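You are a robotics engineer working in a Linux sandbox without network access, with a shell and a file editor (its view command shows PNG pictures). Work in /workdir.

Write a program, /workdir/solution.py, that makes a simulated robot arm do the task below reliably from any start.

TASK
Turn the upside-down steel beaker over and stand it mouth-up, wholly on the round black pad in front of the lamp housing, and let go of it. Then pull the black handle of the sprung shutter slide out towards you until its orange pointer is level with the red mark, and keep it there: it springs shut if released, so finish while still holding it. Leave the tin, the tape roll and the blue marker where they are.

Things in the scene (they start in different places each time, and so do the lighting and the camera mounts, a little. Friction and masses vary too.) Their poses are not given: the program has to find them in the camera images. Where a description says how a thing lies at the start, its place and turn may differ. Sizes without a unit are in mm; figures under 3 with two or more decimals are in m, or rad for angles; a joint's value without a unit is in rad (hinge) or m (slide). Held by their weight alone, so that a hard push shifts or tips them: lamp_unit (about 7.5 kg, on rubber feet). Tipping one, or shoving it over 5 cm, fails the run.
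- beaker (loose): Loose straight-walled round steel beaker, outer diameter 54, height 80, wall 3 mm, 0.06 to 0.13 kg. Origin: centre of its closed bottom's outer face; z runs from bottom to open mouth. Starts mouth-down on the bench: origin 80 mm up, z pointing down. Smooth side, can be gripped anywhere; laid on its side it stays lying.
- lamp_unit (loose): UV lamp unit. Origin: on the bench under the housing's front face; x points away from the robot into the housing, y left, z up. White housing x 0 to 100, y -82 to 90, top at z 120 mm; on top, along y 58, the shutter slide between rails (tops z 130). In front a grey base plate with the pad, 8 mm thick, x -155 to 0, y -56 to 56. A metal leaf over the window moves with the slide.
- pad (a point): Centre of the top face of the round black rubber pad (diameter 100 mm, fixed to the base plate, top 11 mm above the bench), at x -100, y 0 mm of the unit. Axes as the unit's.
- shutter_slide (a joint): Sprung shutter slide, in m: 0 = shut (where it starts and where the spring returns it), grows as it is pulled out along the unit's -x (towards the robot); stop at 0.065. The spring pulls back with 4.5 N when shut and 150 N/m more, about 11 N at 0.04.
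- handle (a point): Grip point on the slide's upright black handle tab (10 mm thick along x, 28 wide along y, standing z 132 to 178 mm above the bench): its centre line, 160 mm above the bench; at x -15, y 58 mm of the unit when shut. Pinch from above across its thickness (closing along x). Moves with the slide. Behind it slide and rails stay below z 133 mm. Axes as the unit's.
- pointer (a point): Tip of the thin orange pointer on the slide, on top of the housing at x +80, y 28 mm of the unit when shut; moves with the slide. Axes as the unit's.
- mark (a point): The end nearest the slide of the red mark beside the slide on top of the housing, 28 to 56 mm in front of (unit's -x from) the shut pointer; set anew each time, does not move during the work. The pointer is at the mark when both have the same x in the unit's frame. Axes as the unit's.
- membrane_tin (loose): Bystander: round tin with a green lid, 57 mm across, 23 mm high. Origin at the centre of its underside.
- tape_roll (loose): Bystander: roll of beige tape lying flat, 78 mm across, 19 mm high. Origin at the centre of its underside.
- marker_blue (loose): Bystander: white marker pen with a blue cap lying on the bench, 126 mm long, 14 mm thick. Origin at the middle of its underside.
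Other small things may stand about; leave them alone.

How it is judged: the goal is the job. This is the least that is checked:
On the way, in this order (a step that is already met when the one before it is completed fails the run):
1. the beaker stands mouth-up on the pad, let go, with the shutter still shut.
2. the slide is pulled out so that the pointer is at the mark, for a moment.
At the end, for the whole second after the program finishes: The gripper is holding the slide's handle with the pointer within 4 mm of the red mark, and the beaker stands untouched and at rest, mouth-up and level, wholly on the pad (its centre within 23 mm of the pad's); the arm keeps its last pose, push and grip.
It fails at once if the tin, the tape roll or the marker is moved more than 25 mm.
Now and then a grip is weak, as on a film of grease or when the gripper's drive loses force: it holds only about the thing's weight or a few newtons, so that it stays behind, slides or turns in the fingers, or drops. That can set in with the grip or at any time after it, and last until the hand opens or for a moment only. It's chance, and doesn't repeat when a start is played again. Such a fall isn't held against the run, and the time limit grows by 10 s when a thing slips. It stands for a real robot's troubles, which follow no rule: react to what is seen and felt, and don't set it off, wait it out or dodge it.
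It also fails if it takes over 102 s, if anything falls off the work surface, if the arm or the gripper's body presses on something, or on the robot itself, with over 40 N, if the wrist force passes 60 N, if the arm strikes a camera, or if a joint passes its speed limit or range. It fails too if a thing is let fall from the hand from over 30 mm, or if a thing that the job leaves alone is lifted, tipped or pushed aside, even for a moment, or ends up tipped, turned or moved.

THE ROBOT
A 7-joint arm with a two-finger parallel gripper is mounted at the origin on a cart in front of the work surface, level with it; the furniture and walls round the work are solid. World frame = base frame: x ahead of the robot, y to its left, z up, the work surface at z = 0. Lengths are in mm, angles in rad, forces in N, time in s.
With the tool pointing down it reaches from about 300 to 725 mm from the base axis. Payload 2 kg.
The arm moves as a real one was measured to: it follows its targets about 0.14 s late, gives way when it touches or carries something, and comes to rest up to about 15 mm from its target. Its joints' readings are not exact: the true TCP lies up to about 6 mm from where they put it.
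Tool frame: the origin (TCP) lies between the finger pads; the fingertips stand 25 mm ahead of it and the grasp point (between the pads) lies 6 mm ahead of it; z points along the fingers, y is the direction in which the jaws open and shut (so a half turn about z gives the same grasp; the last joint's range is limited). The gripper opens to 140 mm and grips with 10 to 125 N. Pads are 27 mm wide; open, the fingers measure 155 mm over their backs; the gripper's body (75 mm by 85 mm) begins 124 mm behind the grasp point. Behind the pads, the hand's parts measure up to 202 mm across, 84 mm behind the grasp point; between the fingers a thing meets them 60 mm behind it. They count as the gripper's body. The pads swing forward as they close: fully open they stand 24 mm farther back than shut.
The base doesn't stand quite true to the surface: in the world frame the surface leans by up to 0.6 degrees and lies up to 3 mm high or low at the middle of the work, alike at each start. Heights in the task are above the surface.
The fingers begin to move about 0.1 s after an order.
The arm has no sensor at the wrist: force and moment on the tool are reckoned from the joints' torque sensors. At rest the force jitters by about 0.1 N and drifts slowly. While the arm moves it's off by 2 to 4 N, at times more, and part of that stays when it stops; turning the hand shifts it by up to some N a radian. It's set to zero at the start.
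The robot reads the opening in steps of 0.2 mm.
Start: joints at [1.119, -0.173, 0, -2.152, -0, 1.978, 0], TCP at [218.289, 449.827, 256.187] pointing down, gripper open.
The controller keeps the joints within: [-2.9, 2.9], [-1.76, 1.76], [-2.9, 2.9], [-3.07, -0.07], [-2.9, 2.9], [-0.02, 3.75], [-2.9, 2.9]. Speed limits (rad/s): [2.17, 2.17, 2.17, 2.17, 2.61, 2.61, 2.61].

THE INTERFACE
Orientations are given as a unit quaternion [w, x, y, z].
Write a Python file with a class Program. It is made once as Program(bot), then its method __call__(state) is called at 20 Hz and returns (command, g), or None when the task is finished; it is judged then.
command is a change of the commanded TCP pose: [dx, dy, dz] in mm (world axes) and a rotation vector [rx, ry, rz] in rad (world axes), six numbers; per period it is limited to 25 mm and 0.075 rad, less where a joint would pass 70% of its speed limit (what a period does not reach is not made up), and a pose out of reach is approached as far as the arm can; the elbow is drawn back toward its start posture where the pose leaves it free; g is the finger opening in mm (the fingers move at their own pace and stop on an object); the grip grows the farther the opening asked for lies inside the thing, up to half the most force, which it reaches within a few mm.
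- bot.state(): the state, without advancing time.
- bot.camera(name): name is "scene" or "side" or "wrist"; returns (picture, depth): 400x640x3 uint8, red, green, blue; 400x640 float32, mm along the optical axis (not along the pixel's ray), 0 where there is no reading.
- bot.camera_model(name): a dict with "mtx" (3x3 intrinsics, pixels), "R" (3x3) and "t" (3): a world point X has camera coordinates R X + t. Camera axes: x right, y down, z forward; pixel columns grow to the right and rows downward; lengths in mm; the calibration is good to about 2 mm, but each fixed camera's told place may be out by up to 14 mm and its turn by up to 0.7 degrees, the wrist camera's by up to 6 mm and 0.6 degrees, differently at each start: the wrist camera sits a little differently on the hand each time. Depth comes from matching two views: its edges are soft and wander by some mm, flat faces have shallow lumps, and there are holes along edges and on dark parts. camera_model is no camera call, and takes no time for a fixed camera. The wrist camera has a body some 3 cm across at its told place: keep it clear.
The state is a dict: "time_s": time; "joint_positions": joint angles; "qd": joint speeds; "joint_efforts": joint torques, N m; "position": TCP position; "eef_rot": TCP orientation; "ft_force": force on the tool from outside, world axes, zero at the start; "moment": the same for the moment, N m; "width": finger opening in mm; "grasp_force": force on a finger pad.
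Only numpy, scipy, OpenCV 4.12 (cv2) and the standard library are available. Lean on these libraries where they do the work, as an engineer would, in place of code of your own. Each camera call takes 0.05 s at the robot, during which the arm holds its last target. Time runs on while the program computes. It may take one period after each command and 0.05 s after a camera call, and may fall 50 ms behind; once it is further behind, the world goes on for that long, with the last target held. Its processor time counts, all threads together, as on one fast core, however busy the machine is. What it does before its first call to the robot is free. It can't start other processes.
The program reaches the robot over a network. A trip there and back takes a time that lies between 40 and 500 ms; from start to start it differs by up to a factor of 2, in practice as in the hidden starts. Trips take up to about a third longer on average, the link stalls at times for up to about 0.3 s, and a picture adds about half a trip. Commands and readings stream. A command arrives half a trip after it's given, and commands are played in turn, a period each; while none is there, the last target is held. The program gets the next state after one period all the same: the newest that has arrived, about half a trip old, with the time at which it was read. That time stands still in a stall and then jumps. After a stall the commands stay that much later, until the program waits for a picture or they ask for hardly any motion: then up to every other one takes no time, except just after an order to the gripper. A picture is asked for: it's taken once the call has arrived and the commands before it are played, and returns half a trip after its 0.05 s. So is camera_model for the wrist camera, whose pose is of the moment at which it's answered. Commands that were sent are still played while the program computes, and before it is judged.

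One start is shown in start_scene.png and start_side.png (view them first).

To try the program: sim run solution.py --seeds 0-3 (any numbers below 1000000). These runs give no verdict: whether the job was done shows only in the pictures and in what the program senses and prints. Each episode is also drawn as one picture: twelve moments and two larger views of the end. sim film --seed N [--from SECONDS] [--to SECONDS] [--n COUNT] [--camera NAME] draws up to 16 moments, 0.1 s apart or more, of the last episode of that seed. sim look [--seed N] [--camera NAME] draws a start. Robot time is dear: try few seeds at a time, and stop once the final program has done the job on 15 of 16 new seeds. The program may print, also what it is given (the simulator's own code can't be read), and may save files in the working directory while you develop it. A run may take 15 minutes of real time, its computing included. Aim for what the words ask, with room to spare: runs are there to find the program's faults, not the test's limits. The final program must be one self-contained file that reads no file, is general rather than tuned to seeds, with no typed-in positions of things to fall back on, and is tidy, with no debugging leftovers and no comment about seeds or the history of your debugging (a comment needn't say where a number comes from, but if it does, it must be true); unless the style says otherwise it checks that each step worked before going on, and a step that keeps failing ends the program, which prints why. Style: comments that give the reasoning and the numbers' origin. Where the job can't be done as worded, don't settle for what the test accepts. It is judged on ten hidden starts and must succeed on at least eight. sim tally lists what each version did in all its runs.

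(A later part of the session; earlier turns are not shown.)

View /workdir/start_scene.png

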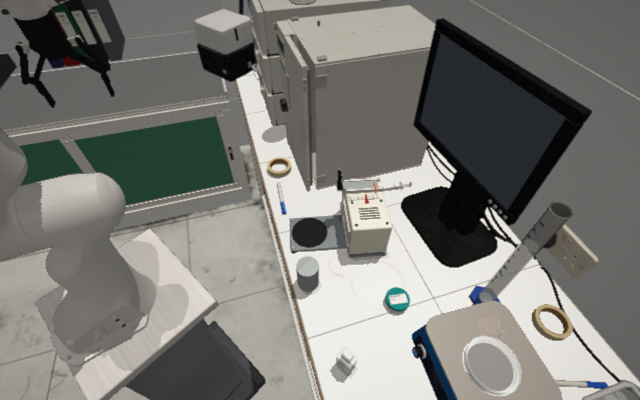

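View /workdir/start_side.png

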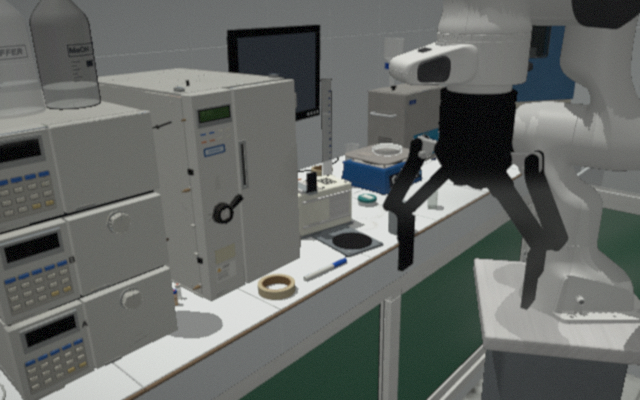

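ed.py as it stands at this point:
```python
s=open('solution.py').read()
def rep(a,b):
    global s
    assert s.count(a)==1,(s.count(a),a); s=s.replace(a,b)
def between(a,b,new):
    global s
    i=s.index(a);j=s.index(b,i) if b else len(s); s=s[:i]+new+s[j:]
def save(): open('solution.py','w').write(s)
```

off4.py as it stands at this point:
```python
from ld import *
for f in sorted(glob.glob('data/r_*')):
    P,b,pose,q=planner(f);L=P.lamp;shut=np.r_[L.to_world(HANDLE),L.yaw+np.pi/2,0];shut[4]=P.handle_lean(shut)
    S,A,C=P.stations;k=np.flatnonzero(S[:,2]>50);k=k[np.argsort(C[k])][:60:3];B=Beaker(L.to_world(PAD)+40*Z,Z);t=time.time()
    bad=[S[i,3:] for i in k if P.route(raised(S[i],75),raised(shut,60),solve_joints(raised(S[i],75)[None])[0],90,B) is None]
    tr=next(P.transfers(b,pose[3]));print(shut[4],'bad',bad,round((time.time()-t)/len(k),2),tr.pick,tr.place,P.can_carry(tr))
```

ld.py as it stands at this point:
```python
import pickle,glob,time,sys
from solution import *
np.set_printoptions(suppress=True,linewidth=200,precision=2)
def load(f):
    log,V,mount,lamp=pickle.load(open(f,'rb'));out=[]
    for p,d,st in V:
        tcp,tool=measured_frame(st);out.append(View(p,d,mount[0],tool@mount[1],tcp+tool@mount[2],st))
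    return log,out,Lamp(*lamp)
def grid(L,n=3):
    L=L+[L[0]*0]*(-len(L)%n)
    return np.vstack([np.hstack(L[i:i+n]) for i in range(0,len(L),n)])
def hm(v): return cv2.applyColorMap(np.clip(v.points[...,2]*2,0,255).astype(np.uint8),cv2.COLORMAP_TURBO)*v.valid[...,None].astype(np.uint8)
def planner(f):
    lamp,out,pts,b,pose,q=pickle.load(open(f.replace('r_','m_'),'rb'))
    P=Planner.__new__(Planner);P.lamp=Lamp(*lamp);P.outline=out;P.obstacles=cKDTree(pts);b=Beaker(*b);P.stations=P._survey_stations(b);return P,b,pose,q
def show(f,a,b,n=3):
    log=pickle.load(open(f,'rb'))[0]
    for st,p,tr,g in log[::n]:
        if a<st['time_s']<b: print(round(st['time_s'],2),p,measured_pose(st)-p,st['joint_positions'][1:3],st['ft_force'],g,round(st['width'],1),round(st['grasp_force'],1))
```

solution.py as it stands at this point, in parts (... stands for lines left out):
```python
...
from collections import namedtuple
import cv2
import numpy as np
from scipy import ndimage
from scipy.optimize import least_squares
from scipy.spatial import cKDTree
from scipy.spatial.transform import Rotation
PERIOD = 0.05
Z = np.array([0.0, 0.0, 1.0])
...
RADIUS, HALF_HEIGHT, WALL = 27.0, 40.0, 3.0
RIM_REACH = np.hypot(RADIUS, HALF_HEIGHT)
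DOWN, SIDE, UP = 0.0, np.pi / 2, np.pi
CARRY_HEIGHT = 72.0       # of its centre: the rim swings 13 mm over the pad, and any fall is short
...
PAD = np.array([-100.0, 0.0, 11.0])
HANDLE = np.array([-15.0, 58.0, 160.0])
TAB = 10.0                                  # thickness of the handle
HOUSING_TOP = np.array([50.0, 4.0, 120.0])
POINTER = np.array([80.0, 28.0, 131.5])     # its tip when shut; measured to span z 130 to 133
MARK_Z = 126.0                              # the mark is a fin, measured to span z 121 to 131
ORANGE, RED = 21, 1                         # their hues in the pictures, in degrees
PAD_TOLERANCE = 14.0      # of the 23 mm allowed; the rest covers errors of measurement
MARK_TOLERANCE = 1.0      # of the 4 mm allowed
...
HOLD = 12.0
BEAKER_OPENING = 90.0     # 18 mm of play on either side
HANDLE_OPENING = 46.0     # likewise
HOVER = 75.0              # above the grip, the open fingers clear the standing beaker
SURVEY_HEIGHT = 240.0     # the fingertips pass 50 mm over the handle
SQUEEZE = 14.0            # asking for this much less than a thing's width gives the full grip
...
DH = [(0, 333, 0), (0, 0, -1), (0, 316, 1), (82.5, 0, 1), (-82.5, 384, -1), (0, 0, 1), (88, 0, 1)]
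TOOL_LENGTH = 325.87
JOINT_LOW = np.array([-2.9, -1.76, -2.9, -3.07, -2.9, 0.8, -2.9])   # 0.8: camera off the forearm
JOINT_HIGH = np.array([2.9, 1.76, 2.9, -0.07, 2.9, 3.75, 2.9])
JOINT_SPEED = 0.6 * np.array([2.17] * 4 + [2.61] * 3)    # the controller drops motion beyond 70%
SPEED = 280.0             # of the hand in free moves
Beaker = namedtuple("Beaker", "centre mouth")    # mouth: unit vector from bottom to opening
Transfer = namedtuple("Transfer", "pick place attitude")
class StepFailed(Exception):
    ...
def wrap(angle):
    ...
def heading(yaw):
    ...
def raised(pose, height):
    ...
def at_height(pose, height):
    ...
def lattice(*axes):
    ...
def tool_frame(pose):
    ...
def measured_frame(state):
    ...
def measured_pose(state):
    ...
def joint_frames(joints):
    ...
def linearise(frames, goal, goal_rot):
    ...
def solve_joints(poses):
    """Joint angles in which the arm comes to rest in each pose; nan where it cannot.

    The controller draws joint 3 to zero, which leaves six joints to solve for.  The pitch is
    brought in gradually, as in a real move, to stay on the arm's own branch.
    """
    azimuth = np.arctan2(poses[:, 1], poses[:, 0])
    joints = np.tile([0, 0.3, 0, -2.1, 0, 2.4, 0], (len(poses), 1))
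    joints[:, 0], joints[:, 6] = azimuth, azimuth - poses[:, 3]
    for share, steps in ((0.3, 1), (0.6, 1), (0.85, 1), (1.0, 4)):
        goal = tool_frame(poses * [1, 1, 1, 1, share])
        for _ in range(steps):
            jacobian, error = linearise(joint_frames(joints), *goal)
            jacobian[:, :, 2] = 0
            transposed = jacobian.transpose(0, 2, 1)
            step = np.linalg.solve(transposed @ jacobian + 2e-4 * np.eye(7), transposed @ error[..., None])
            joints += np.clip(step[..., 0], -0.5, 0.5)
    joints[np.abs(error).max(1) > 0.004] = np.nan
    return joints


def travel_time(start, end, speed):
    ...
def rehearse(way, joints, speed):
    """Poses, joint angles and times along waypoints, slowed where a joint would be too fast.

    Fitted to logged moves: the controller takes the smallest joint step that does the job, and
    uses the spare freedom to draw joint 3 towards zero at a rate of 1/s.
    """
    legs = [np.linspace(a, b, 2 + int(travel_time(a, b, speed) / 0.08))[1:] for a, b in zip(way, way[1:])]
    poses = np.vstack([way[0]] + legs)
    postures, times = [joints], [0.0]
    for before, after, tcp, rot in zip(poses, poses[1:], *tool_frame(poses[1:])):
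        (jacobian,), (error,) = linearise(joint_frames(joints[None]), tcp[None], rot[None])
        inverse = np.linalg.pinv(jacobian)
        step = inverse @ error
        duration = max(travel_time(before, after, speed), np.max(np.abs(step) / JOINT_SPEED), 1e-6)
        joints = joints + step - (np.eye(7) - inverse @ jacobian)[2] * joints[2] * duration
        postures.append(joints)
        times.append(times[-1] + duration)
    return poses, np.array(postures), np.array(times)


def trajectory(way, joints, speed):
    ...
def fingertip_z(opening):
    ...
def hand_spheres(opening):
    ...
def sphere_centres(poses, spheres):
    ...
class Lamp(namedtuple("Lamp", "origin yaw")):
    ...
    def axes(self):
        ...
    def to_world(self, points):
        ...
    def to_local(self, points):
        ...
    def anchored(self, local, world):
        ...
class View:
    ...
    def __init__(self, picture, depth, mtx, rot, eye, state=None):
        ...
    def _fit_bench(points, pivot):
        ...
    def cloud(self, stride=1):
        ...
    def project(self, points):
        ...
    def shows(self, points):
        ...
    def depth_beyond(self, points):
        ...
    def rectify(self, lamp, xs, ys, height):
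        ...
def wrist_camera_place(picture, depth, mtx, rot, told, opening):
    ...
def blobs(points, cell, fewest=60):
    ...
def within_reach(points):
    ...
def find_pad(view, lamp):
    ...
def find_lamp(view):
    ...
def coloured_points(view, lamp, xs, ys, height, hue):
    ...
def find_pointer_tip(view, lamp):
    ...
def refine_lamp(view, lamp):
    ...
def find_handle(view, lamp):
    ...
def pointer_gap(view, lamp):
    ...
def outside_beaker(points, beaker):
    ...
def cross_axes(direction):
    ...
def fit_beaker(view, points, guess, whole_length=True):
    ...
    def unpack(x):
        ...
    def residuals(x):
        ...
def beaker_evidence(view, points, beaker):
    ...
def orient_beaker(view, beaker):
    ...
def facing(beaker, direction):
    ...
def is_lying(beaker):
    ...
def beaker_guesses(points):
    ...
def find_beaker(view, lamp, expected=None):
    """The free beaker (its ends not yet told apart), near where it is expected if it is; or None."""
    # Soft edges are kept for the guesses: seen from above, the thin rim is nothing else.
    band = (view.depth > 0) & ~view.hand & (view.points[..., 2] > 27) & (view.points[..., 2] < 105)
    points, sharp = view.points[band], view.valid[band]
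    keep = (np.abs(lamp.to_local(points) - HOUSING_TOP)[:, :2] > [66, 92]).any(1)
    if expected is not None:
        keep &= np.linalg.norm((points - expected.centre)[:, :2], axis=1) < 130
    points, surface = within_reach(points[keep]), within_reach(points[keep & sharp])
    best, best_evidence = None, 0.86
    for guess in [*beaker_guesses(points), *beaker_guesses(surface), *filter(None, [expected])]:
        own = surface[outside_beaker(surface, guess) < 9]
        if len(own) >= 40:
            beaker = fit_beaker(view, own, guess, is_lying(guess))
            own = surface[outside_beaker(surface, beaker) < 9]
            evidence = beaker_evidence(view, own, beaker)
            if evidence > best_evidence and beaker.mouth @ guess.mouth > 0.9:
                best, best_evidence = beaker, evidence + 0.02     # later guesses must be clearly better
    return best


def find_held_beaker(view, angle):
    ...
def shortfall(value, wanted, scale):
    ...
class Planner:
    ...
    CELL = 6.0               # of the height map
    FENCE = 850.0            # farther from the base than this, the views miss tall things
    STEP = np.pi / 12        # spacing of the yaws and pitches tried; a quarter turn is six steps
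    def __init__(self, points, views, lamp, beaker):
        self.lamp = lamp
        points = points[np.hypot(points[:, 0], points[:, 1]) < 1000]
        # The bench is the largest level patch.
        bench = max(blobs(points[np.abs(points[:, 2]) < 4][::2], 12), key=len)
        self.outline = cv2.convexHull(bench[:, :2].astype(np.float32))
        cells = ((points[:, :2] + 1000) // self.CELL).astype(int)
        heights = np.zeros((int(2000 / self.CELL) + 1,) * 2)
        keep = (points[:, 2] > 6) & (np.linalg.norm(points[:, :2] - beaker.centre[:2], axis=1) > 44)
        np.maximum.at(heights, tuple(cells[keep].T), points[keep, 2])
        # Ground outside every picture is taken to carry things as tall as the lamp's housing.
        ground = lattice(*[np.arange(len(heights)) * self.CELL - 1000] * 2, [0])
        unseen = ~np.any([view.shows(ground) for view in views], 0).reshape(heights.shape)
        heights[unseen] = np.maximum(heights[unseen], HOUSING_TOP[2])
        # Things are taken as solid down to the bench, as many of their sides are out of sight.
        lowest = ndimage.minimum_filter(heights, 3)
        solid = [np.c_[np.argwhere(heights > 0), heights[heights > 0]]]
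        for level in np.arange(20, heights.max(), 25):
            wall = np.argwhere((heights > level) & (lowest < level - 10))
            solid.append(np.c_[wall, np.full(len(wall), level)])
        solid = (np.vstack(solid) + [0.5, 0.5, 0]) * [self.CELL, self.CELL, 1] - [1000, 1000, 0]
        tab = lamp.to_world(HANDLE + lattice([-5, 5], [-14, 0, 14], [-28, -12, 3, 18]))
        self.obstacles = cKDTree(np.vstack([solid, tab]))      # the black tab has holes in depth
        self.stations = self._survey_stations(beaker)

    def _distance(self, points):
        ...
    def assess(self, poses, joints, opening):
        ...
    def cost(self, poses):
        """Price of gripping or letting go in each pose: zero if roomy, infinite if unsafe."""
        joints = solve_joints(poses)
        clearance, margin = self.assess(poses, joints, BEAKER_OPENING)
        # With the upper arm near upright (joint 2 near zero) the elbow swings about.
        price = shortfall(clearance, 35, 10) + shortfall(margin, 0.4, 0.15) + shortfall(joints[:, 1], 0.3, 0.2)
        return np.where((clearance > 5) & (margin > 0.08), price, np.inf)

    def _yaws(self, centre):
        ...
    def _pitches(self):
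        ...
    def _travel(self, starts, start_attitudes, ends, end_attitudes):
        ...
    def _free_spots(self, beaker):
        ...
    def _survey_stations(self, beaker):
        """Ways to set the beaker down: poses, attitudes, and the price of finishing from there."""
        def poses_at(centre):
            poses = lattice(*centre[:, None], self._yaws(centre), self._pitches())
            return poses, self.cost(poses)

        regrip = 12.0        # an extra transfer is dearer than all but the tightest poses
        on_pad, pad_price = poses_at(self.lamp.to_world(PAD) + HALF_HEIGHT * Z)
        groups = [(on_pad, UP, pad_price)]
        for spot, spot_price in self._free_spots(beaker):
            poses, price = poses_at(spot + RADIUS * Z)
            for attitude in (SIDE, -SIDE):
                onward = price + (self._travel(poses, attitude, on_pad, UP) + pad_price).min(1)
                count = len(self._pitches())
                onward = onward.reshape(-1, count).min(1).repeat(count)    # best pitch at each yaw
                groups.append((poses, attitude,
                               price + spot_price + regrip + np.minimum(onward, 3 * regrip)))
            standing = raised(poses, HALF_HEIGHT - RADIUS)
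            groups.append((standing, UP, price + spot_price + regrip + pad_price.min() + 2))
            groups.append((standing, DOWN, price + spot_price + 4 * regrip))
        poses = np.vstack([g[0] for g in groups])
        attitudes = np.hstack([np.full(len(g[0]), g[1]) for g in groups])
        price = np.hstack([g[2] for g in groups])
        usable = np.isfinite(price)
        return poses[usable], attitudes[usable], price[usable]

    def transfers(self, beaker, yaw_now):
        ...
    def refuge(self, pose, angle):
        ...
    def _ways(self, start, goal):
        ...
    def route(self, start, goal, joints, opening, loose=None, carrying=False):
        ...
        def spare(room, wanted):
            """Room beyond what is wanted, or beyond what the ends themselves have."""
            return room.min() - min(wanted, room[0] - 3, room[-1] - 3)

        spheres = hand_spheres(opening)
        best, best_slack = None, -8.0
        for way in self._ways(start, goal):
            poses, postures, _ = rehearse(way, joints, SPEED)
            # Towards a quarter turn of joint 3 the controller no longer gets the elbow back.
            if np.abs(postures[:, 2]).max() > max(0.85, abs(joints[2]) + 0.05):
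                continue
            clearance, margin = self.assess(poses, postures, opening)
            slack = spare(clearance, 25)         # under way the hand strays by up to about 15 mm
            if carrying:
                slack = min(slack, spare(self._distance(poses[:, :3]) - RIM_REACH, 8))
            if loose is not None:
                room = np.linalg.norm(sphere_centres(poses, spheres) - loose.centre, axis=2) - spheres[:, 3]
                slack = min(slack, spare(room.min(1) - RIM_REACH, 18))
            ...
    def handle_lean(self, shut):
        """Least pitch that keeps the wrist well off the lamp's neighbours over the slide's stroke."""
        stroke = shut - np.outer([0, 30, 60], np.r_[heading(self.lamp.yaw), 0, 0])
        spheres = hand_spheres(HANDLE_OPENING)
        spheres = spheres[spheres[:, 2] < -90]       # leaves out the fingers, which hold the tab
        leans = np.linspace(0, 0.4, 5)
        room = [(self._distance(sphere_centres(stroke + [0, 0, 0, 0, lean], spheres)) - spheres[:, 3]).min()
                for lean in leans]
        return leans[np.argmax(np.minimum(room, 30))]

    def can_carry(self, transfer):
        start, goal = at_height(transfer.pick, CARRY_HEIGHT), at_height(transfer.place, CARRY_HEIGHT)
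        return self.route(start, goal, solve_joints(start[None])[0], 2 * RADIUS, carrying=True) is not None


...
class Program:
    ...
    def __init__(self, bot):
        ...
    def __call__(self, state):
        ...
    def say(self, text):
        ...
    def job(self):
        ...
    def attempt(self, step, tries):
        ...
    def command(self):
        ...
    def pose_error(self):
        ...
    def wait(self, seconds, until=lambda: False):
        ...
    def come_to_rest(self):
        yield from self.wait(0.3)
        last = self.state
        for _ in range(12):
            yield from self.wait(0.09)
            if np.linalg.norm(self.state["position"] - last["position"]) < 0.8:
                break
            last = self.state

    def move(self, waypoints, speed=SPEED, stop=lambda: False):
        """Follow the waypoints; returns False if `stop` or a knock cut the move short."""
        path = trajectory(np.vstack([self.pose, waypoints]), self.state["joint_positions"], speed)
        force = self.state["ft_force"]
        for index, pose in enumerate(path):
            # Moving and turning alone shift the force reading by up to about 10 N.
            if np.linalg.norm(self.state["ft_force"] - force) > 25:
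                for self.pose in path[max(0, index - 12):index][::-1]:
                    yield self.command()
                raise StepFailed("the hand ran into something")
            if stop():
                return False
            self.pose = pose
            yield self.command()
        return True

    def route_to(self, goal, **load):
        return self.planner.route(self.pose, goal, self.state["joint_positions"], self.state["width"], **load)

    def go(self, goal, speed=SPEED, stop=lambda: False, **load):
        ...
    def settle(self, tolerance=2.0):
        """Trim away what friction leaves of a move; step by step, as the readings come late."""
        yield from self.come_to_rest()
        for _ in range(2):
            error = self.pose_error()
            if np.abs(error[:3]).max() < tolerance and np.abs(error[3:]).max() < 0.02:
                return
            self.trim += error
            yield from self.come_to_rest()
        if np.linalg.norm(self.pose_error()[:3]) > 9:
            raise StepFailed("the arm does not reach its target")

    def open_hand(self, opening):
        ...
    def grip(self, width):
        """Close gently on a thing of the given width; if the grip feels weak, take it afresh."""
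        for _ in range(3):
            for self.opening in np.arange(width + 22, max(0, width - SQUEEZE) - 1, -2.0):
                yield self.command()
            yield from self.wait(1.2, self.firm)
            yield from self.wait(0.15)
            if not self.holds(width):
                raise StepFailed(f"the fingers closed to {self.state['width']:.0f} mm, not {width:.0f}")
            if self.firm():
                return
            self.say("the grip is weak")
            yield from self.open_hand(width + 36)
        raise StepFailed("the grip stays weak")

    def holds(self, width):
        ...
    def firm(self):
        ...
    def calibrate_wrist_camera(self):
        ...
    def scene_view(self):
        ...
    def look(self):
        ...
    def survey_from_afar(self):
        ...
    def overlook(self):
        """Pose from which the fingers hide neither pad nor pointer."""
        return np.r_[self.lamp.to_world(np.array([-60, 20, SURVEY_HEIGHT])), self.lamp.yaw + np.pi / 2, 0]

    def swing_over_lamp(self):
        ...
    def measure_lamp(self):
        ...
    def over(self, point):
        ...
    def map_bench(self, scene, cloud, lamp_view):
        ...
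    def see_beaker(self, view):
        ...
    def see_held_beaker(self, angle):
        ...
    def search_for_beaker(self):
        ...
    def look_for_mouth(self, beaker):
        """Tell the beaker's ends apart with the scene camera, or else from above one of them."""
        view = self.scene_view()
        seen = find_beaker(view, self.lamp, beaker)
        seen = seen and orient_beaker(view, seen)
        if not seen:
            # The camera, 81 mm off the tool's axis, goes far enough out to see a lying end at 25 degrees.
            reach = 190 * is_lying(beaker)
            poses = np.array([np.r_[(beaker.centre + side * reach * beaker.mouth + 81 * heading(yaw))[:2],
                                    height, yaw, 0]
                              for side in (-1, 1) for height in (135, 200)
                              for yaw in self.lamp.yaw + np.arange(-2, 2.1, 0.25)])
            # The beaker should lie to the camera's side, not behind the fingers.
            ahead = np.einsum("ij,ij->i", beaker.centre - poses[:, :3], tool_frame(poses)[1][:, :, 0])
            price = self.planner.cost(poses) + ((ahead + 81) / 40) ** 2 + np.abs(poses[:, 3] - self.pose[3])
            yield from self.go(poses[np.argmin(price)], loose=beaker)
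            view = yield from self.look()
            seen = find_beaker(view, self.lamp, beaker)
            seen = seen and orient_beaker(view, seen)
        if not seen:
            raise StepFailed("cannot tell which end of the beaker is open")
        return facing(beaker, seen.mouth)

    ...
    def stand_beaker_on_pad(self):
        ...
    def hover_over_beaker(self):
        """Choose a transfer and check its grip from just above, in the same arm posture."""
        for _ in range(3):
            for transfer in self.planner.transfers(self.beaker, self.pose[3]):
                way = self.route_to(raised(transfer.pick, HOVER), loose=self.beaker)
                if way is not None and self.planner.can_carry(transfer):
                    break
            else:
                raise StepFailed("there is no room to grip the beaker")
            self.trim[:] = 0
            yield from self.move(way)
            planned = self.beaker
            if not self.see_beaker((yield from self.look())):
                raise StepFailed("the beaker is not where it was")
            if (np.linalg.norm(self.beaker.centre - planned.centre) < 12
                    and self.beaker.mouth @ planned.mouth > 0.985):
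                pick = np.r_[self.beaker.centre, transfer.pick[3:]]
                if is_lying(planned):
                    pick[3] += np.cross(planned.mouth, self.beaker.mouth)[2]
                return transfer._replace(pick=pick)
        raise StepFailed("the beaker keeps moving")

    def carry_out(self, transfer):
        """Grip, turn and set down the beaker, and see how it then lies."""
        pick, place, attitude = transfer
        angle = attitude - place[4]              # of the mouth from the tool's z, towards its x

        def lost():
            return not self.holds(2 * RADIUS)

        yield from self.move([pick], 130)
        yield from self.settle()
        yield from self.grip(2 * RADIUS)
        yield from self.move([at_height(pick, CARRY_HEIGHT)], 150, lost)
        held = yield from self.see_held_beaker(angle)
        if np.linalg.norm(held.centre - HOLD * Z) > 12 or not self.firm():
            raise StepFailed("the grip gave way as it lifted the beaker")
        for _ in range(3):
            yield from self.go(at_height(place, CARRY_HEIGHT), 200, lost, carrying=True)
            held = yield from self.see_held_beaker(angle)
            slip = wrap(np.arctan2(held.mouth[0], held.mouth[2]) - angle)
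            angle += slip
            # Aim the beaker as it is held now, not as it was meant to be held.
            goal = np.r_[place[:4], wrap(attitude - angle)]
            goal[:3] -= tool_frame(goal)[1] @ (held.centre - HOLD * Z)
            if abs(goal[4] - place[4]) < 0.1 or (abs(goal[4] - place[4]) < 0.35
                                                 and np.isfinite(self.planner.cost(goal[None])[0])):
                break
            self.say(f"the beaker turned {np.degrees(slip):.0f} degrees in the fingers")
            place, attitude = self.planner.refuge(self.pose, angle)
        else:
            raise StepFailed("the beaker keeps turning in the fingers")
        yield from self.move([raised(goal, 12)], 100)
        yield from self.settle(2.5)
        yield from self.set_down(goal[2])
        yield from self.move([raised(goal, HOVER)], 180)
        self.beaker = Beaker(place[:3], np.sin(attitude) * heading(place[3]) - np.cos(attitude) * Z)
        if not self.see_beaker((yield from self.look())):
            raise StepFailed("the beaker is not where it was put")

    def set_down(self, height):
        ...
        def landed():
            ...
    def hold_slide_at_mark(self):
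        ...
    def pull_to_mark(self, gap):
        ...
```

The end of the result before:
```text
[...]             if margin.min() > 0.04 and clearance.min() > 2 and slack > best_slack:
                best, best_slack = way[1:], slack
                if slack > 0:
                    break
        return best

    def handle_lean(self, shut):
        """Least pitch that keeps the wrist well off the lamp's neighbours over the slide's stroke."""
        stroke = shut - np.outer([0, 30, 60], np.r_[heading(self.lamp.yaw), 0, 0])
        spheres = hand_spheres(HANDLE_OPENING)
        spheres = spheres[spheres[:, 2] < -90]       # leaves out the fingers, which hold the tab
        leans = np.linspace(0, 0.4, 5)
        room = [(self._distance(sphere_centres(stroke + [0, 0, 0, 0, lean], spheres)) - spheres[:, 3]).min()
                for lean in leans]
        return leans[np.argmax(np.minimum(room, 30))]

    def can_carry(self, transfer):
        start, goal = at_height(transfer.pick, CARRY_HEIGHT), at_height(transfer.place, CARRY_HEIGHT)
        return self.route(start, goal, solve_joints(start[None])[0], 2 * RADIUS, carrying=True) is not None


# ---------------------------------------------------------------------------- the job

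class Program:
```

```bash
cd /workdir; python3 - <<'E'
from ed import *
rep('''        yield from self.wait(0.3)
        last = self.state
        for _ in range(12):
            yield from self.wait(0.09)
            if np.linalg.norm(self.state["position"] - last["position"]) < 0.8:
                break
''','''        yield from self.wait(0.3)
        last = self.state
        for _ in range(12):
            yield from self.wait(0.09)
            # Far from its target the arm is only waiting for late commands, or held by the spring.
            arrived = np.linalg.norm(self.pose_error()[:3]) < 16 or self.holds(TAB)
            if arrived and np.linalg.norm(self.state["position"] - last["position"]) < 0.8:
                break
''')
rep("returns False if `stop` or a knock cut the move short.","False if `stop` cut the move short.  Backs off from a knock.")
rep("            self.trim += error\n","            self.trim += error * min(1, 10 / np.linalg.norm(error))\n")
rep('''        yield from self.come_to_rest()
        picture, depth = self.bot.camera("wrist")
        self.state = self.bot.state()            # arrives with the picture, so it is as old
''','''        for _ in range(3):
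            yield from self.come_to_rest()
            before = self.state["position"]
            picture, depth = self.bot.camera("wrist")
            self.state = self.bot.state()        # arrives with the picture, so it is about as old
            if np.linalg.norm(self.state["position"] - before) < 5:
                break
''')
rep('''            yield from self.go(at_height(place, CARRY_HEIGHT), 200, lost, carrying=True)
            held = yield from self.see_held_beaker(angle)
''','''            arrived = yield from self.go(at_height(place, CARRY_HEIGHT), 200, lost, carrying=True)
            held = yield from self.see_held_beaker(angle)
            if not arrived:                      # the grip faltered, but has caught it again
                continue
''')
rep('''        tab = lamp.to_world(HANDLE + lattice([-5, 5], [-14, 0, 14], [-28, -12, 3, 18]))
        self.obstacles = cKDTree(np.vstack([solid, tab]))      # the black tab has holes in depth
''','''        # The handle is thin and black, so depth misses much of it: add it from the drawing.
        tab = lamp.to_world(HANDLE + lattice([-5, 5], [-14, 0, 14], np.arange(18, -140, -15)))
        self.obstacles = cKDTree(np.vstack([solid, tab]))
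''')
rep("        usable = np.isfinite(price)\n","        usable = np.isfinite(price)\n")
rep("        groups = [(on_pad, UP, pad_price)]\n","""        if not np.isfinite(pad_price).any():
            raise StepFailed("there is no room for the hand at the pad")
        groups = [(on_pad, UP, pad_price)]
""")
# long lines
rep("            step = np.linalg.solve(transposed @ jacobian + 2e-4 * np.eye(7), transposed @ error[..., None])","            damped = transposed @ jacobian + 2e-4 * np.eye(7)\n            step = np.linalg.solve(damped, transposed @ error[..., None])")
rep("/ 0.08))[1:] for a, b in zip(way, way[1:])]","/ 0.08))[1:]\n            for a, b in zip(way, way[1:])]")
rep('''        # With the upper arm near upright (joint 2 near zero) the elbow swings about.
        price = shortfall(clearance, 35, 10) + shortfall(margin, 0.4, 0.15) + shortfall(joints[:, 1], 0.3, 0.2)
''','''        price = shortfall(clearance, 35, 10) + shortfall(margin, 0.4, 0.15)
        price += shortfall(joints[:, 1], 0.3, 0.2)   # with joint 2 near zero the elbow swings about
''')
rep('''                room = np.linalg.norm(sphere_centres(poses, spheres) - loose.centre, axis=2) - spheres[:, 3]
                slack = min(slack, spare(room.min(1) - RIM_REACH, 18))''','''                apart = np.linalg.norm(sphere_centres(poses, spheres) - loose.centre, axis=2)
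                slack = min(slack, spare((apart - spheres[:, 3]).min(1) - RIM_REACH, 18))''')
rep('''        room = [(self._distance(sphere_centres(stroke + [0, 0, 0, 0, lean], spheres)) - spheres[:, 3]).min()
                for lean in leans]
''','''        centres = np.array([sphere_centres(stroke + [0, 0, 0, 0, lean], spheres) for lean in leans])
        room = (self._distance(centres) - spheres[:, 3]).min((1, 2))
''')
rep("        return self.route(start, goal, solve_joints(start[None])[0], 2 * RADIUS, carrying=True) is not None","        joints = solve_joints(start[None])[0]\n        return self.route(start, goal, joints, 2 * RADIUS, carrying=True) is not None")
rep('''        return self.planner.route(self.pose, goal, self.state["joint_positions"], self.state["width"], **load)''','''        joints, opening = self.state["joint_positions"], self.state["width"]
        return self.planner.route(self.pose, goal, joints, opening, **load)''')
rep("        return np.r_[self.lamp.to_world(np.array([-60, 20, SURVEY_HEIGHT])), self.lamp.yaw + np.pi / 2, 0]","        point = self.lamp.to_world(np.array([-60, 20, SURVEY_HEIGHT]))\n        return np.r_[point, self.lamp.yaw + np.pi / 2, 0]")
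between("            # The camera, 81 mm off","            yield from self.go(poses[np.argmin",'''            # The camera, 81 mm off the tool's axis, goes well out beyond one end of a lying beaker.
            reach = 190 * is_lying(beaker) * beaker.mouth
            poses = np.array([np.r_[(beaker.centre + out + 81 * heading(yaw))[:2], height, yaw, 0]
                              for out in (reach, -reach) for height in (135, 200)
                              for yaw in self.lamp.yaw + np.arange(-2, 2.1, 0.25)])
            # The beaker should lie to the camera's side, not behind the fingers.
            ahead = np.einsum("ij,ij->i", beaker.centre - poses[:, :3], tool_frame(poses)[1][:, :, 0])
            price = self.planner.cost(poses) + ((ahead + 81) / 40) ** 2
            price += np.abs(poses[:, 3] - self.pose[3])
''')
rep('"""The free beaker (its ends not yet told apart), near where it is expected if it is; or None."""','"""The free beaker, its ends not yet told apart, or None.  `expected` narrows the search."""')
save()
E
python3 off4.py && sim run solution.py --seeds 100-107
```

```text
0.2 bad [] 0.14 [ 422.67 -368.2    40.15   -1.5     0.79] [ 402.67 -338.2    27.     -1.75   -0.79] True
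0.2 bad [] 0.17 [ 442.51 -400.84   40.11    0.05    1.05] [ 372.51 -370.84   27.      1.05   -0.52] True
seed 100: ran (55.75 s, 0.42 s of it while the program computed)
  peaks (forces smoothed over 0.04 s; joint_speed as a share of its limit): {'wrist_N': 11.58, 'joint_speed': 0.61}
  printed:
     42.1 s  the beaker stands mouth-up, 3.0 mm from the pad's centre
     46.0 s  the mark is 47.4 mm from the pointer
     54.4 s  holding the pointer +0.9 mm from the mark
     54.4 s  done
seed 101: ran (62.38 s, 0.4 s of it while the program computed)
  peaks (forces smoothed over 0.04 s; joint_speed as a share of its limit): {'wrist_N': 13.36, 'joint_speed': 0.6}
  printed:
     44.7 s  the beaker stands mouth-up, 2.0 mm from the pad's centre
     50.1 s  the mark is 54.7 mm from the pointer
     61.0 s  holding the pointer +0.5 mm from the mark
     61.0 s  done
seed 102: ran (58.47 s, 0.43 s of it while the program computed)
  peaks (forces smoothed over 0.04 s; joint_speed as a share of its limit): {'wrist_N': 13.1, 'joint_speed': 0.61}
  printed:
     42.8 s  the beaker stands mouth-up, 2.0 mm from the pad's centre
     46.6 s  the mark is 56.2 mm from the pointer
     57.1 s  holding the pointer +0.4 mm from the mark
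     57.1 s  done
seed 103: ran (57.92 s, 0.28 s of it while the program computed)
  peaks (forces smoothed over 0.04 s; joint_speed as a share of its limit): {'wrist_N': 10.24, 'joint_speed': 0.64}
  printed:
     13.1 s  the grip is weak
     43.2 s  the beaker stands mouth-up, 1.8 mm from the pad's centre
     47.7 s  the mark is 36.7 mm from the pointer
     56.6 s  holding the pointer +1.0 mm from the mark
     56.6 s  done
seed 104: ran (54.9 s, 0.46 s of it while the program computed)
  peaks (forces smoothed over 0.04 s; joint_speed as a share of its limit): {'wrist_N': 12.3, 'joint_speed': 0.6}
  printed:
     40.1 s  the beaker stands mouth-up, 2.1 mm from the pad's centre
     43.9 s  the mark is 49.3 mm from the pointer
     53.5 s  holding the pointer +0.3 mm from the mark
     53.5 s  done
seed 105: ran (57.25 s, 0.41 s of it while the program computed)
  peaks (forces smoothed over 0.04 s; joint_speed as a share of its limit): {'wrist_N': 11.6, 'joint_speed': 0.61}
  printed:
     41.5 s  the beaker stands mouth-up, 2.3 mm from the pad's centre
     46.5 s  the mark is 44.5 mm from the pointer
     55.9 s  holding the pointer +0.4 mm from the mark
     55.9 s  done
seed 106: ran (2.66 s)
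  peaks (forces smoothed over 0.04 s; joint_speed as a share of its limit): {'wrist_N': 0.32, 'joint_speed': 0.0}
  printed:
      0.4 s  trying again: the wrist camera does not see the fingertips
      0.4 s  giving up: the wrist camera does not see the fingertips
seed 107: ran (60.51 s, 0.37 s of it while the program computed)
  peaks (forces smoothed over 0.04 s; joint_speed as a share of its limit): {'wrist_N': 9.55, 'joint_speed': 0.62}
  printed:
     44.5 s  the beaker stands mouth-up, 3.1 mm from the pad's centre
     49.6 s  the mark is 32.6 mm from the pointer
     59.1 s  holding the pointer +0.3 mm from the mark
     59.1 s  done
seed 100 drawn, picture: /workdir/pics/film_36_100.png
seed 101 drawn, picture: /workdir/pics/film_36_101.png
seed 102 drawn, picture: /workdir/pics/film_36_102.png
seed 103 drawn, picture: /workdir/pics/film_36_103.png
seed 104 drawn, picture: /workdir/pics/film_36_104.png
seed 105 drawn, picture: /workdir/pics/film_36_105.png
seed 106 drawn, picture: /workdir/pics/film_36_106.png
seed 107 drawn, picture: /workdir/pics/film_36_107.png
8 run
```

```bash
cd /workdir; (cat solution.py; cat <<'E'
import pickle,time
_w=wrist_camera_place
def wrist_camera_place(*a):
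    pickle.dump(a,open('data/c_%d.pkl'%time.time_ns(),'wb')); return a[4]
class Program(Program):
    def job(s): yield from s.calibrate_wrist_camera()
E
) > cal.py; sim run cal.py --seeds 106 >/dev/null; python3 - <<'E'
from ld import *
a=pickle.load(open(sorted(glob.glob('data/c_*'))[0],'rb'));p,d=a[:2];print(a[5]);print(p[215:250:2,345:370:2].max(2));print(d[215:250:2,345:370:2].round());print(p[215:250:2,215:240:2].max(2))
cv2.imwrite('pics/a.png',cv2.resize(np.vstack([p[190:290,180:400,::-1],cv2.applyColorMap(np.clip(d[190:290,180:400]/2,0,255).astype(np.uint8),cv2.COLORMAP_TURBO)]),None,fx=4,fy=4,interpolation=0))
E
```

View /workdir/pics/a.png

```text
90.036
[[179 179 178 180 180 179 179 180 180 180 181 182 181]
 [178 179 177 176 179 172 167 176 178 178 179 181 181]
 [178 177 175 176 156 117 112 117 122 158 179 179 178]
 [175 176 175 172 113  68  68  69  67 109 172 176 177]
 [175 175 173 174 110  69  68  69  67  75 148 175 175]
 [173 173 172 171 111  71  72  70  69  70 109 167 172]
 [172 170 169 168 111  72  73  72  70  70  76 146 169]
 [171 169 169 168 110  75  75  74  73  71  70 107 163]
 [167 168 167 165 109  76  78  74  73  72  73  79 143]
 [164 164 165 163 108  78  78  76  76  76  73  72 114]
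 [162 162 161 158 108  76  77  78  75  76  75  74  90]
 [160 159 158 158 107  79  79  79  76  76  76  76  75]
 [155 156 155 154 104  78  77  77  77  76  76  77  74]
 [153 151 149 148 103  77  78  78  75  76  75  75  74]
 [136 135 141 142 100  75  76  75  75  74  75  75  73]
 [120 122 125 124  91  74  74  73  74  74  73  74  72]
 [123 125 132 127  88  71  73  71  73  72  71  71  71]
 [107 106 109 109  83  70  69  69  70  72  71  71  70]]
[[1366. 1368. 1367. 1371. 1366. 1368. 1361. 1360. 1362. 1368. 1367. 1370. 1363.]
 [1366. 1364. 1372. 1367. 1360. 1220. 1010.    0.    0.    0. 1367. 1366. 1365.]
 [1367. 1370. 1372.    0.  741.  292.  261.  255.  255.    0. 1327. 1369. 1369.]
 [1377. 1374. 1370.    0.  367.  219.  217.  215.  216.  248.    0. 1371. 1370.]
 [1378. 1370. 1377.    0.    0.  217.  211.  210.  212.  214.    0.    0. 1378.]
 [1384. 1381. 1375.    0.    0.  217.  210.  208.  207.  206.  241.    0. 1356.]
 [1384. 1392. 1379.    0.    0.  216.  206.  204.  203.  201.  204.    0.    0.]
 [1381. 1383. 1384.    0.    0.  215.  203.  200.  198.  199.  198.    0.    0.]
 [1388. 1385. 1386.    0.    0.  215.  203.  197.  195.  194.  194.  199.    0.]
 [1388. 1388. 1392. 1342.  416.  216.  204.  194.  193.  191.  190.  190.    0.]
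 [1394. 1395. 1393.    0.  365.  215.  202.  192.  189.  186.  186.  185.  188.]
 [1397. 1395. 1400.    0.    0.  213.  201.  190.    0.  184.  184.  182.    0.]
 [1397. 1397. 1393.    0.  270.  212.  201.  190.  182.  180.  180.  180.  179.]
 [1401. 1401. 1398.    0.    0.  213.  202.  190.  181.  178.  176.  176.  178.]
 [1400. 1402. 1402.    0.    0.  214.  202.  192.  181.  175.  174.  173.  174.]
 [1403. 1409. 1404.    0.    0.  214.  203.  192.  182.  173.  171.  170.  171.]
 [1404. 1410. 1407.    0.    0.  212.  203.  192.  182.  173.  168.  167.  167.]
 [1411. 1414. 1408.    0.    0.  212.  203.  191.  181.  172.  166.  165.  167.]]
[[140 143 152 157 162 165 164 166 169 169 169 169 171]
 [135 142 155 161 162 162 158 152 157 156 160 171 169]
 [140 151 155 159 161 154 119  94  95  95 108 161 171]
 [147 156 155 156 157 117  88  84  85  85  92 150 171]
 [130 132 136 145 115  82  79  82  82  83  85 122 171]
 [101 106 115  99  79  78  77  80  81  82  84 117 169]
 [100 103  85  75  74  76  75  77  78  77  80 116 170]
 [127 109  73  73  71  75  75  76  76  76  77 115 170]
 [107  70  69  69  72  71  72  73  73  75  74 114 167]
 [ 69  67  66  68  68  68  69  71  71  73  72 111 164]
 [ 62  62  65  64  67  67  67  69  69  70  70 108 158]
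 [ 60  61  62  63  64  64  65  66  67  67  66  81 129]
 [ 59  60  62  61  61  61  64  63  62  65  64  71 141]
 [ 55  58  57  59  59  60  61  61  61  61  62  69 137]
 [ 53  54  55  57  57  57  57  59  59  58  59  65 134]
 [ 52  52  53  53  54  52  54  56  56  56  57  62 114]
 [ 49  50  52  50  51  50  51  53  54  54  55  59 111]
 [ 46  46  46  47  50  48  49  50  49  51  52  58 110]]
```

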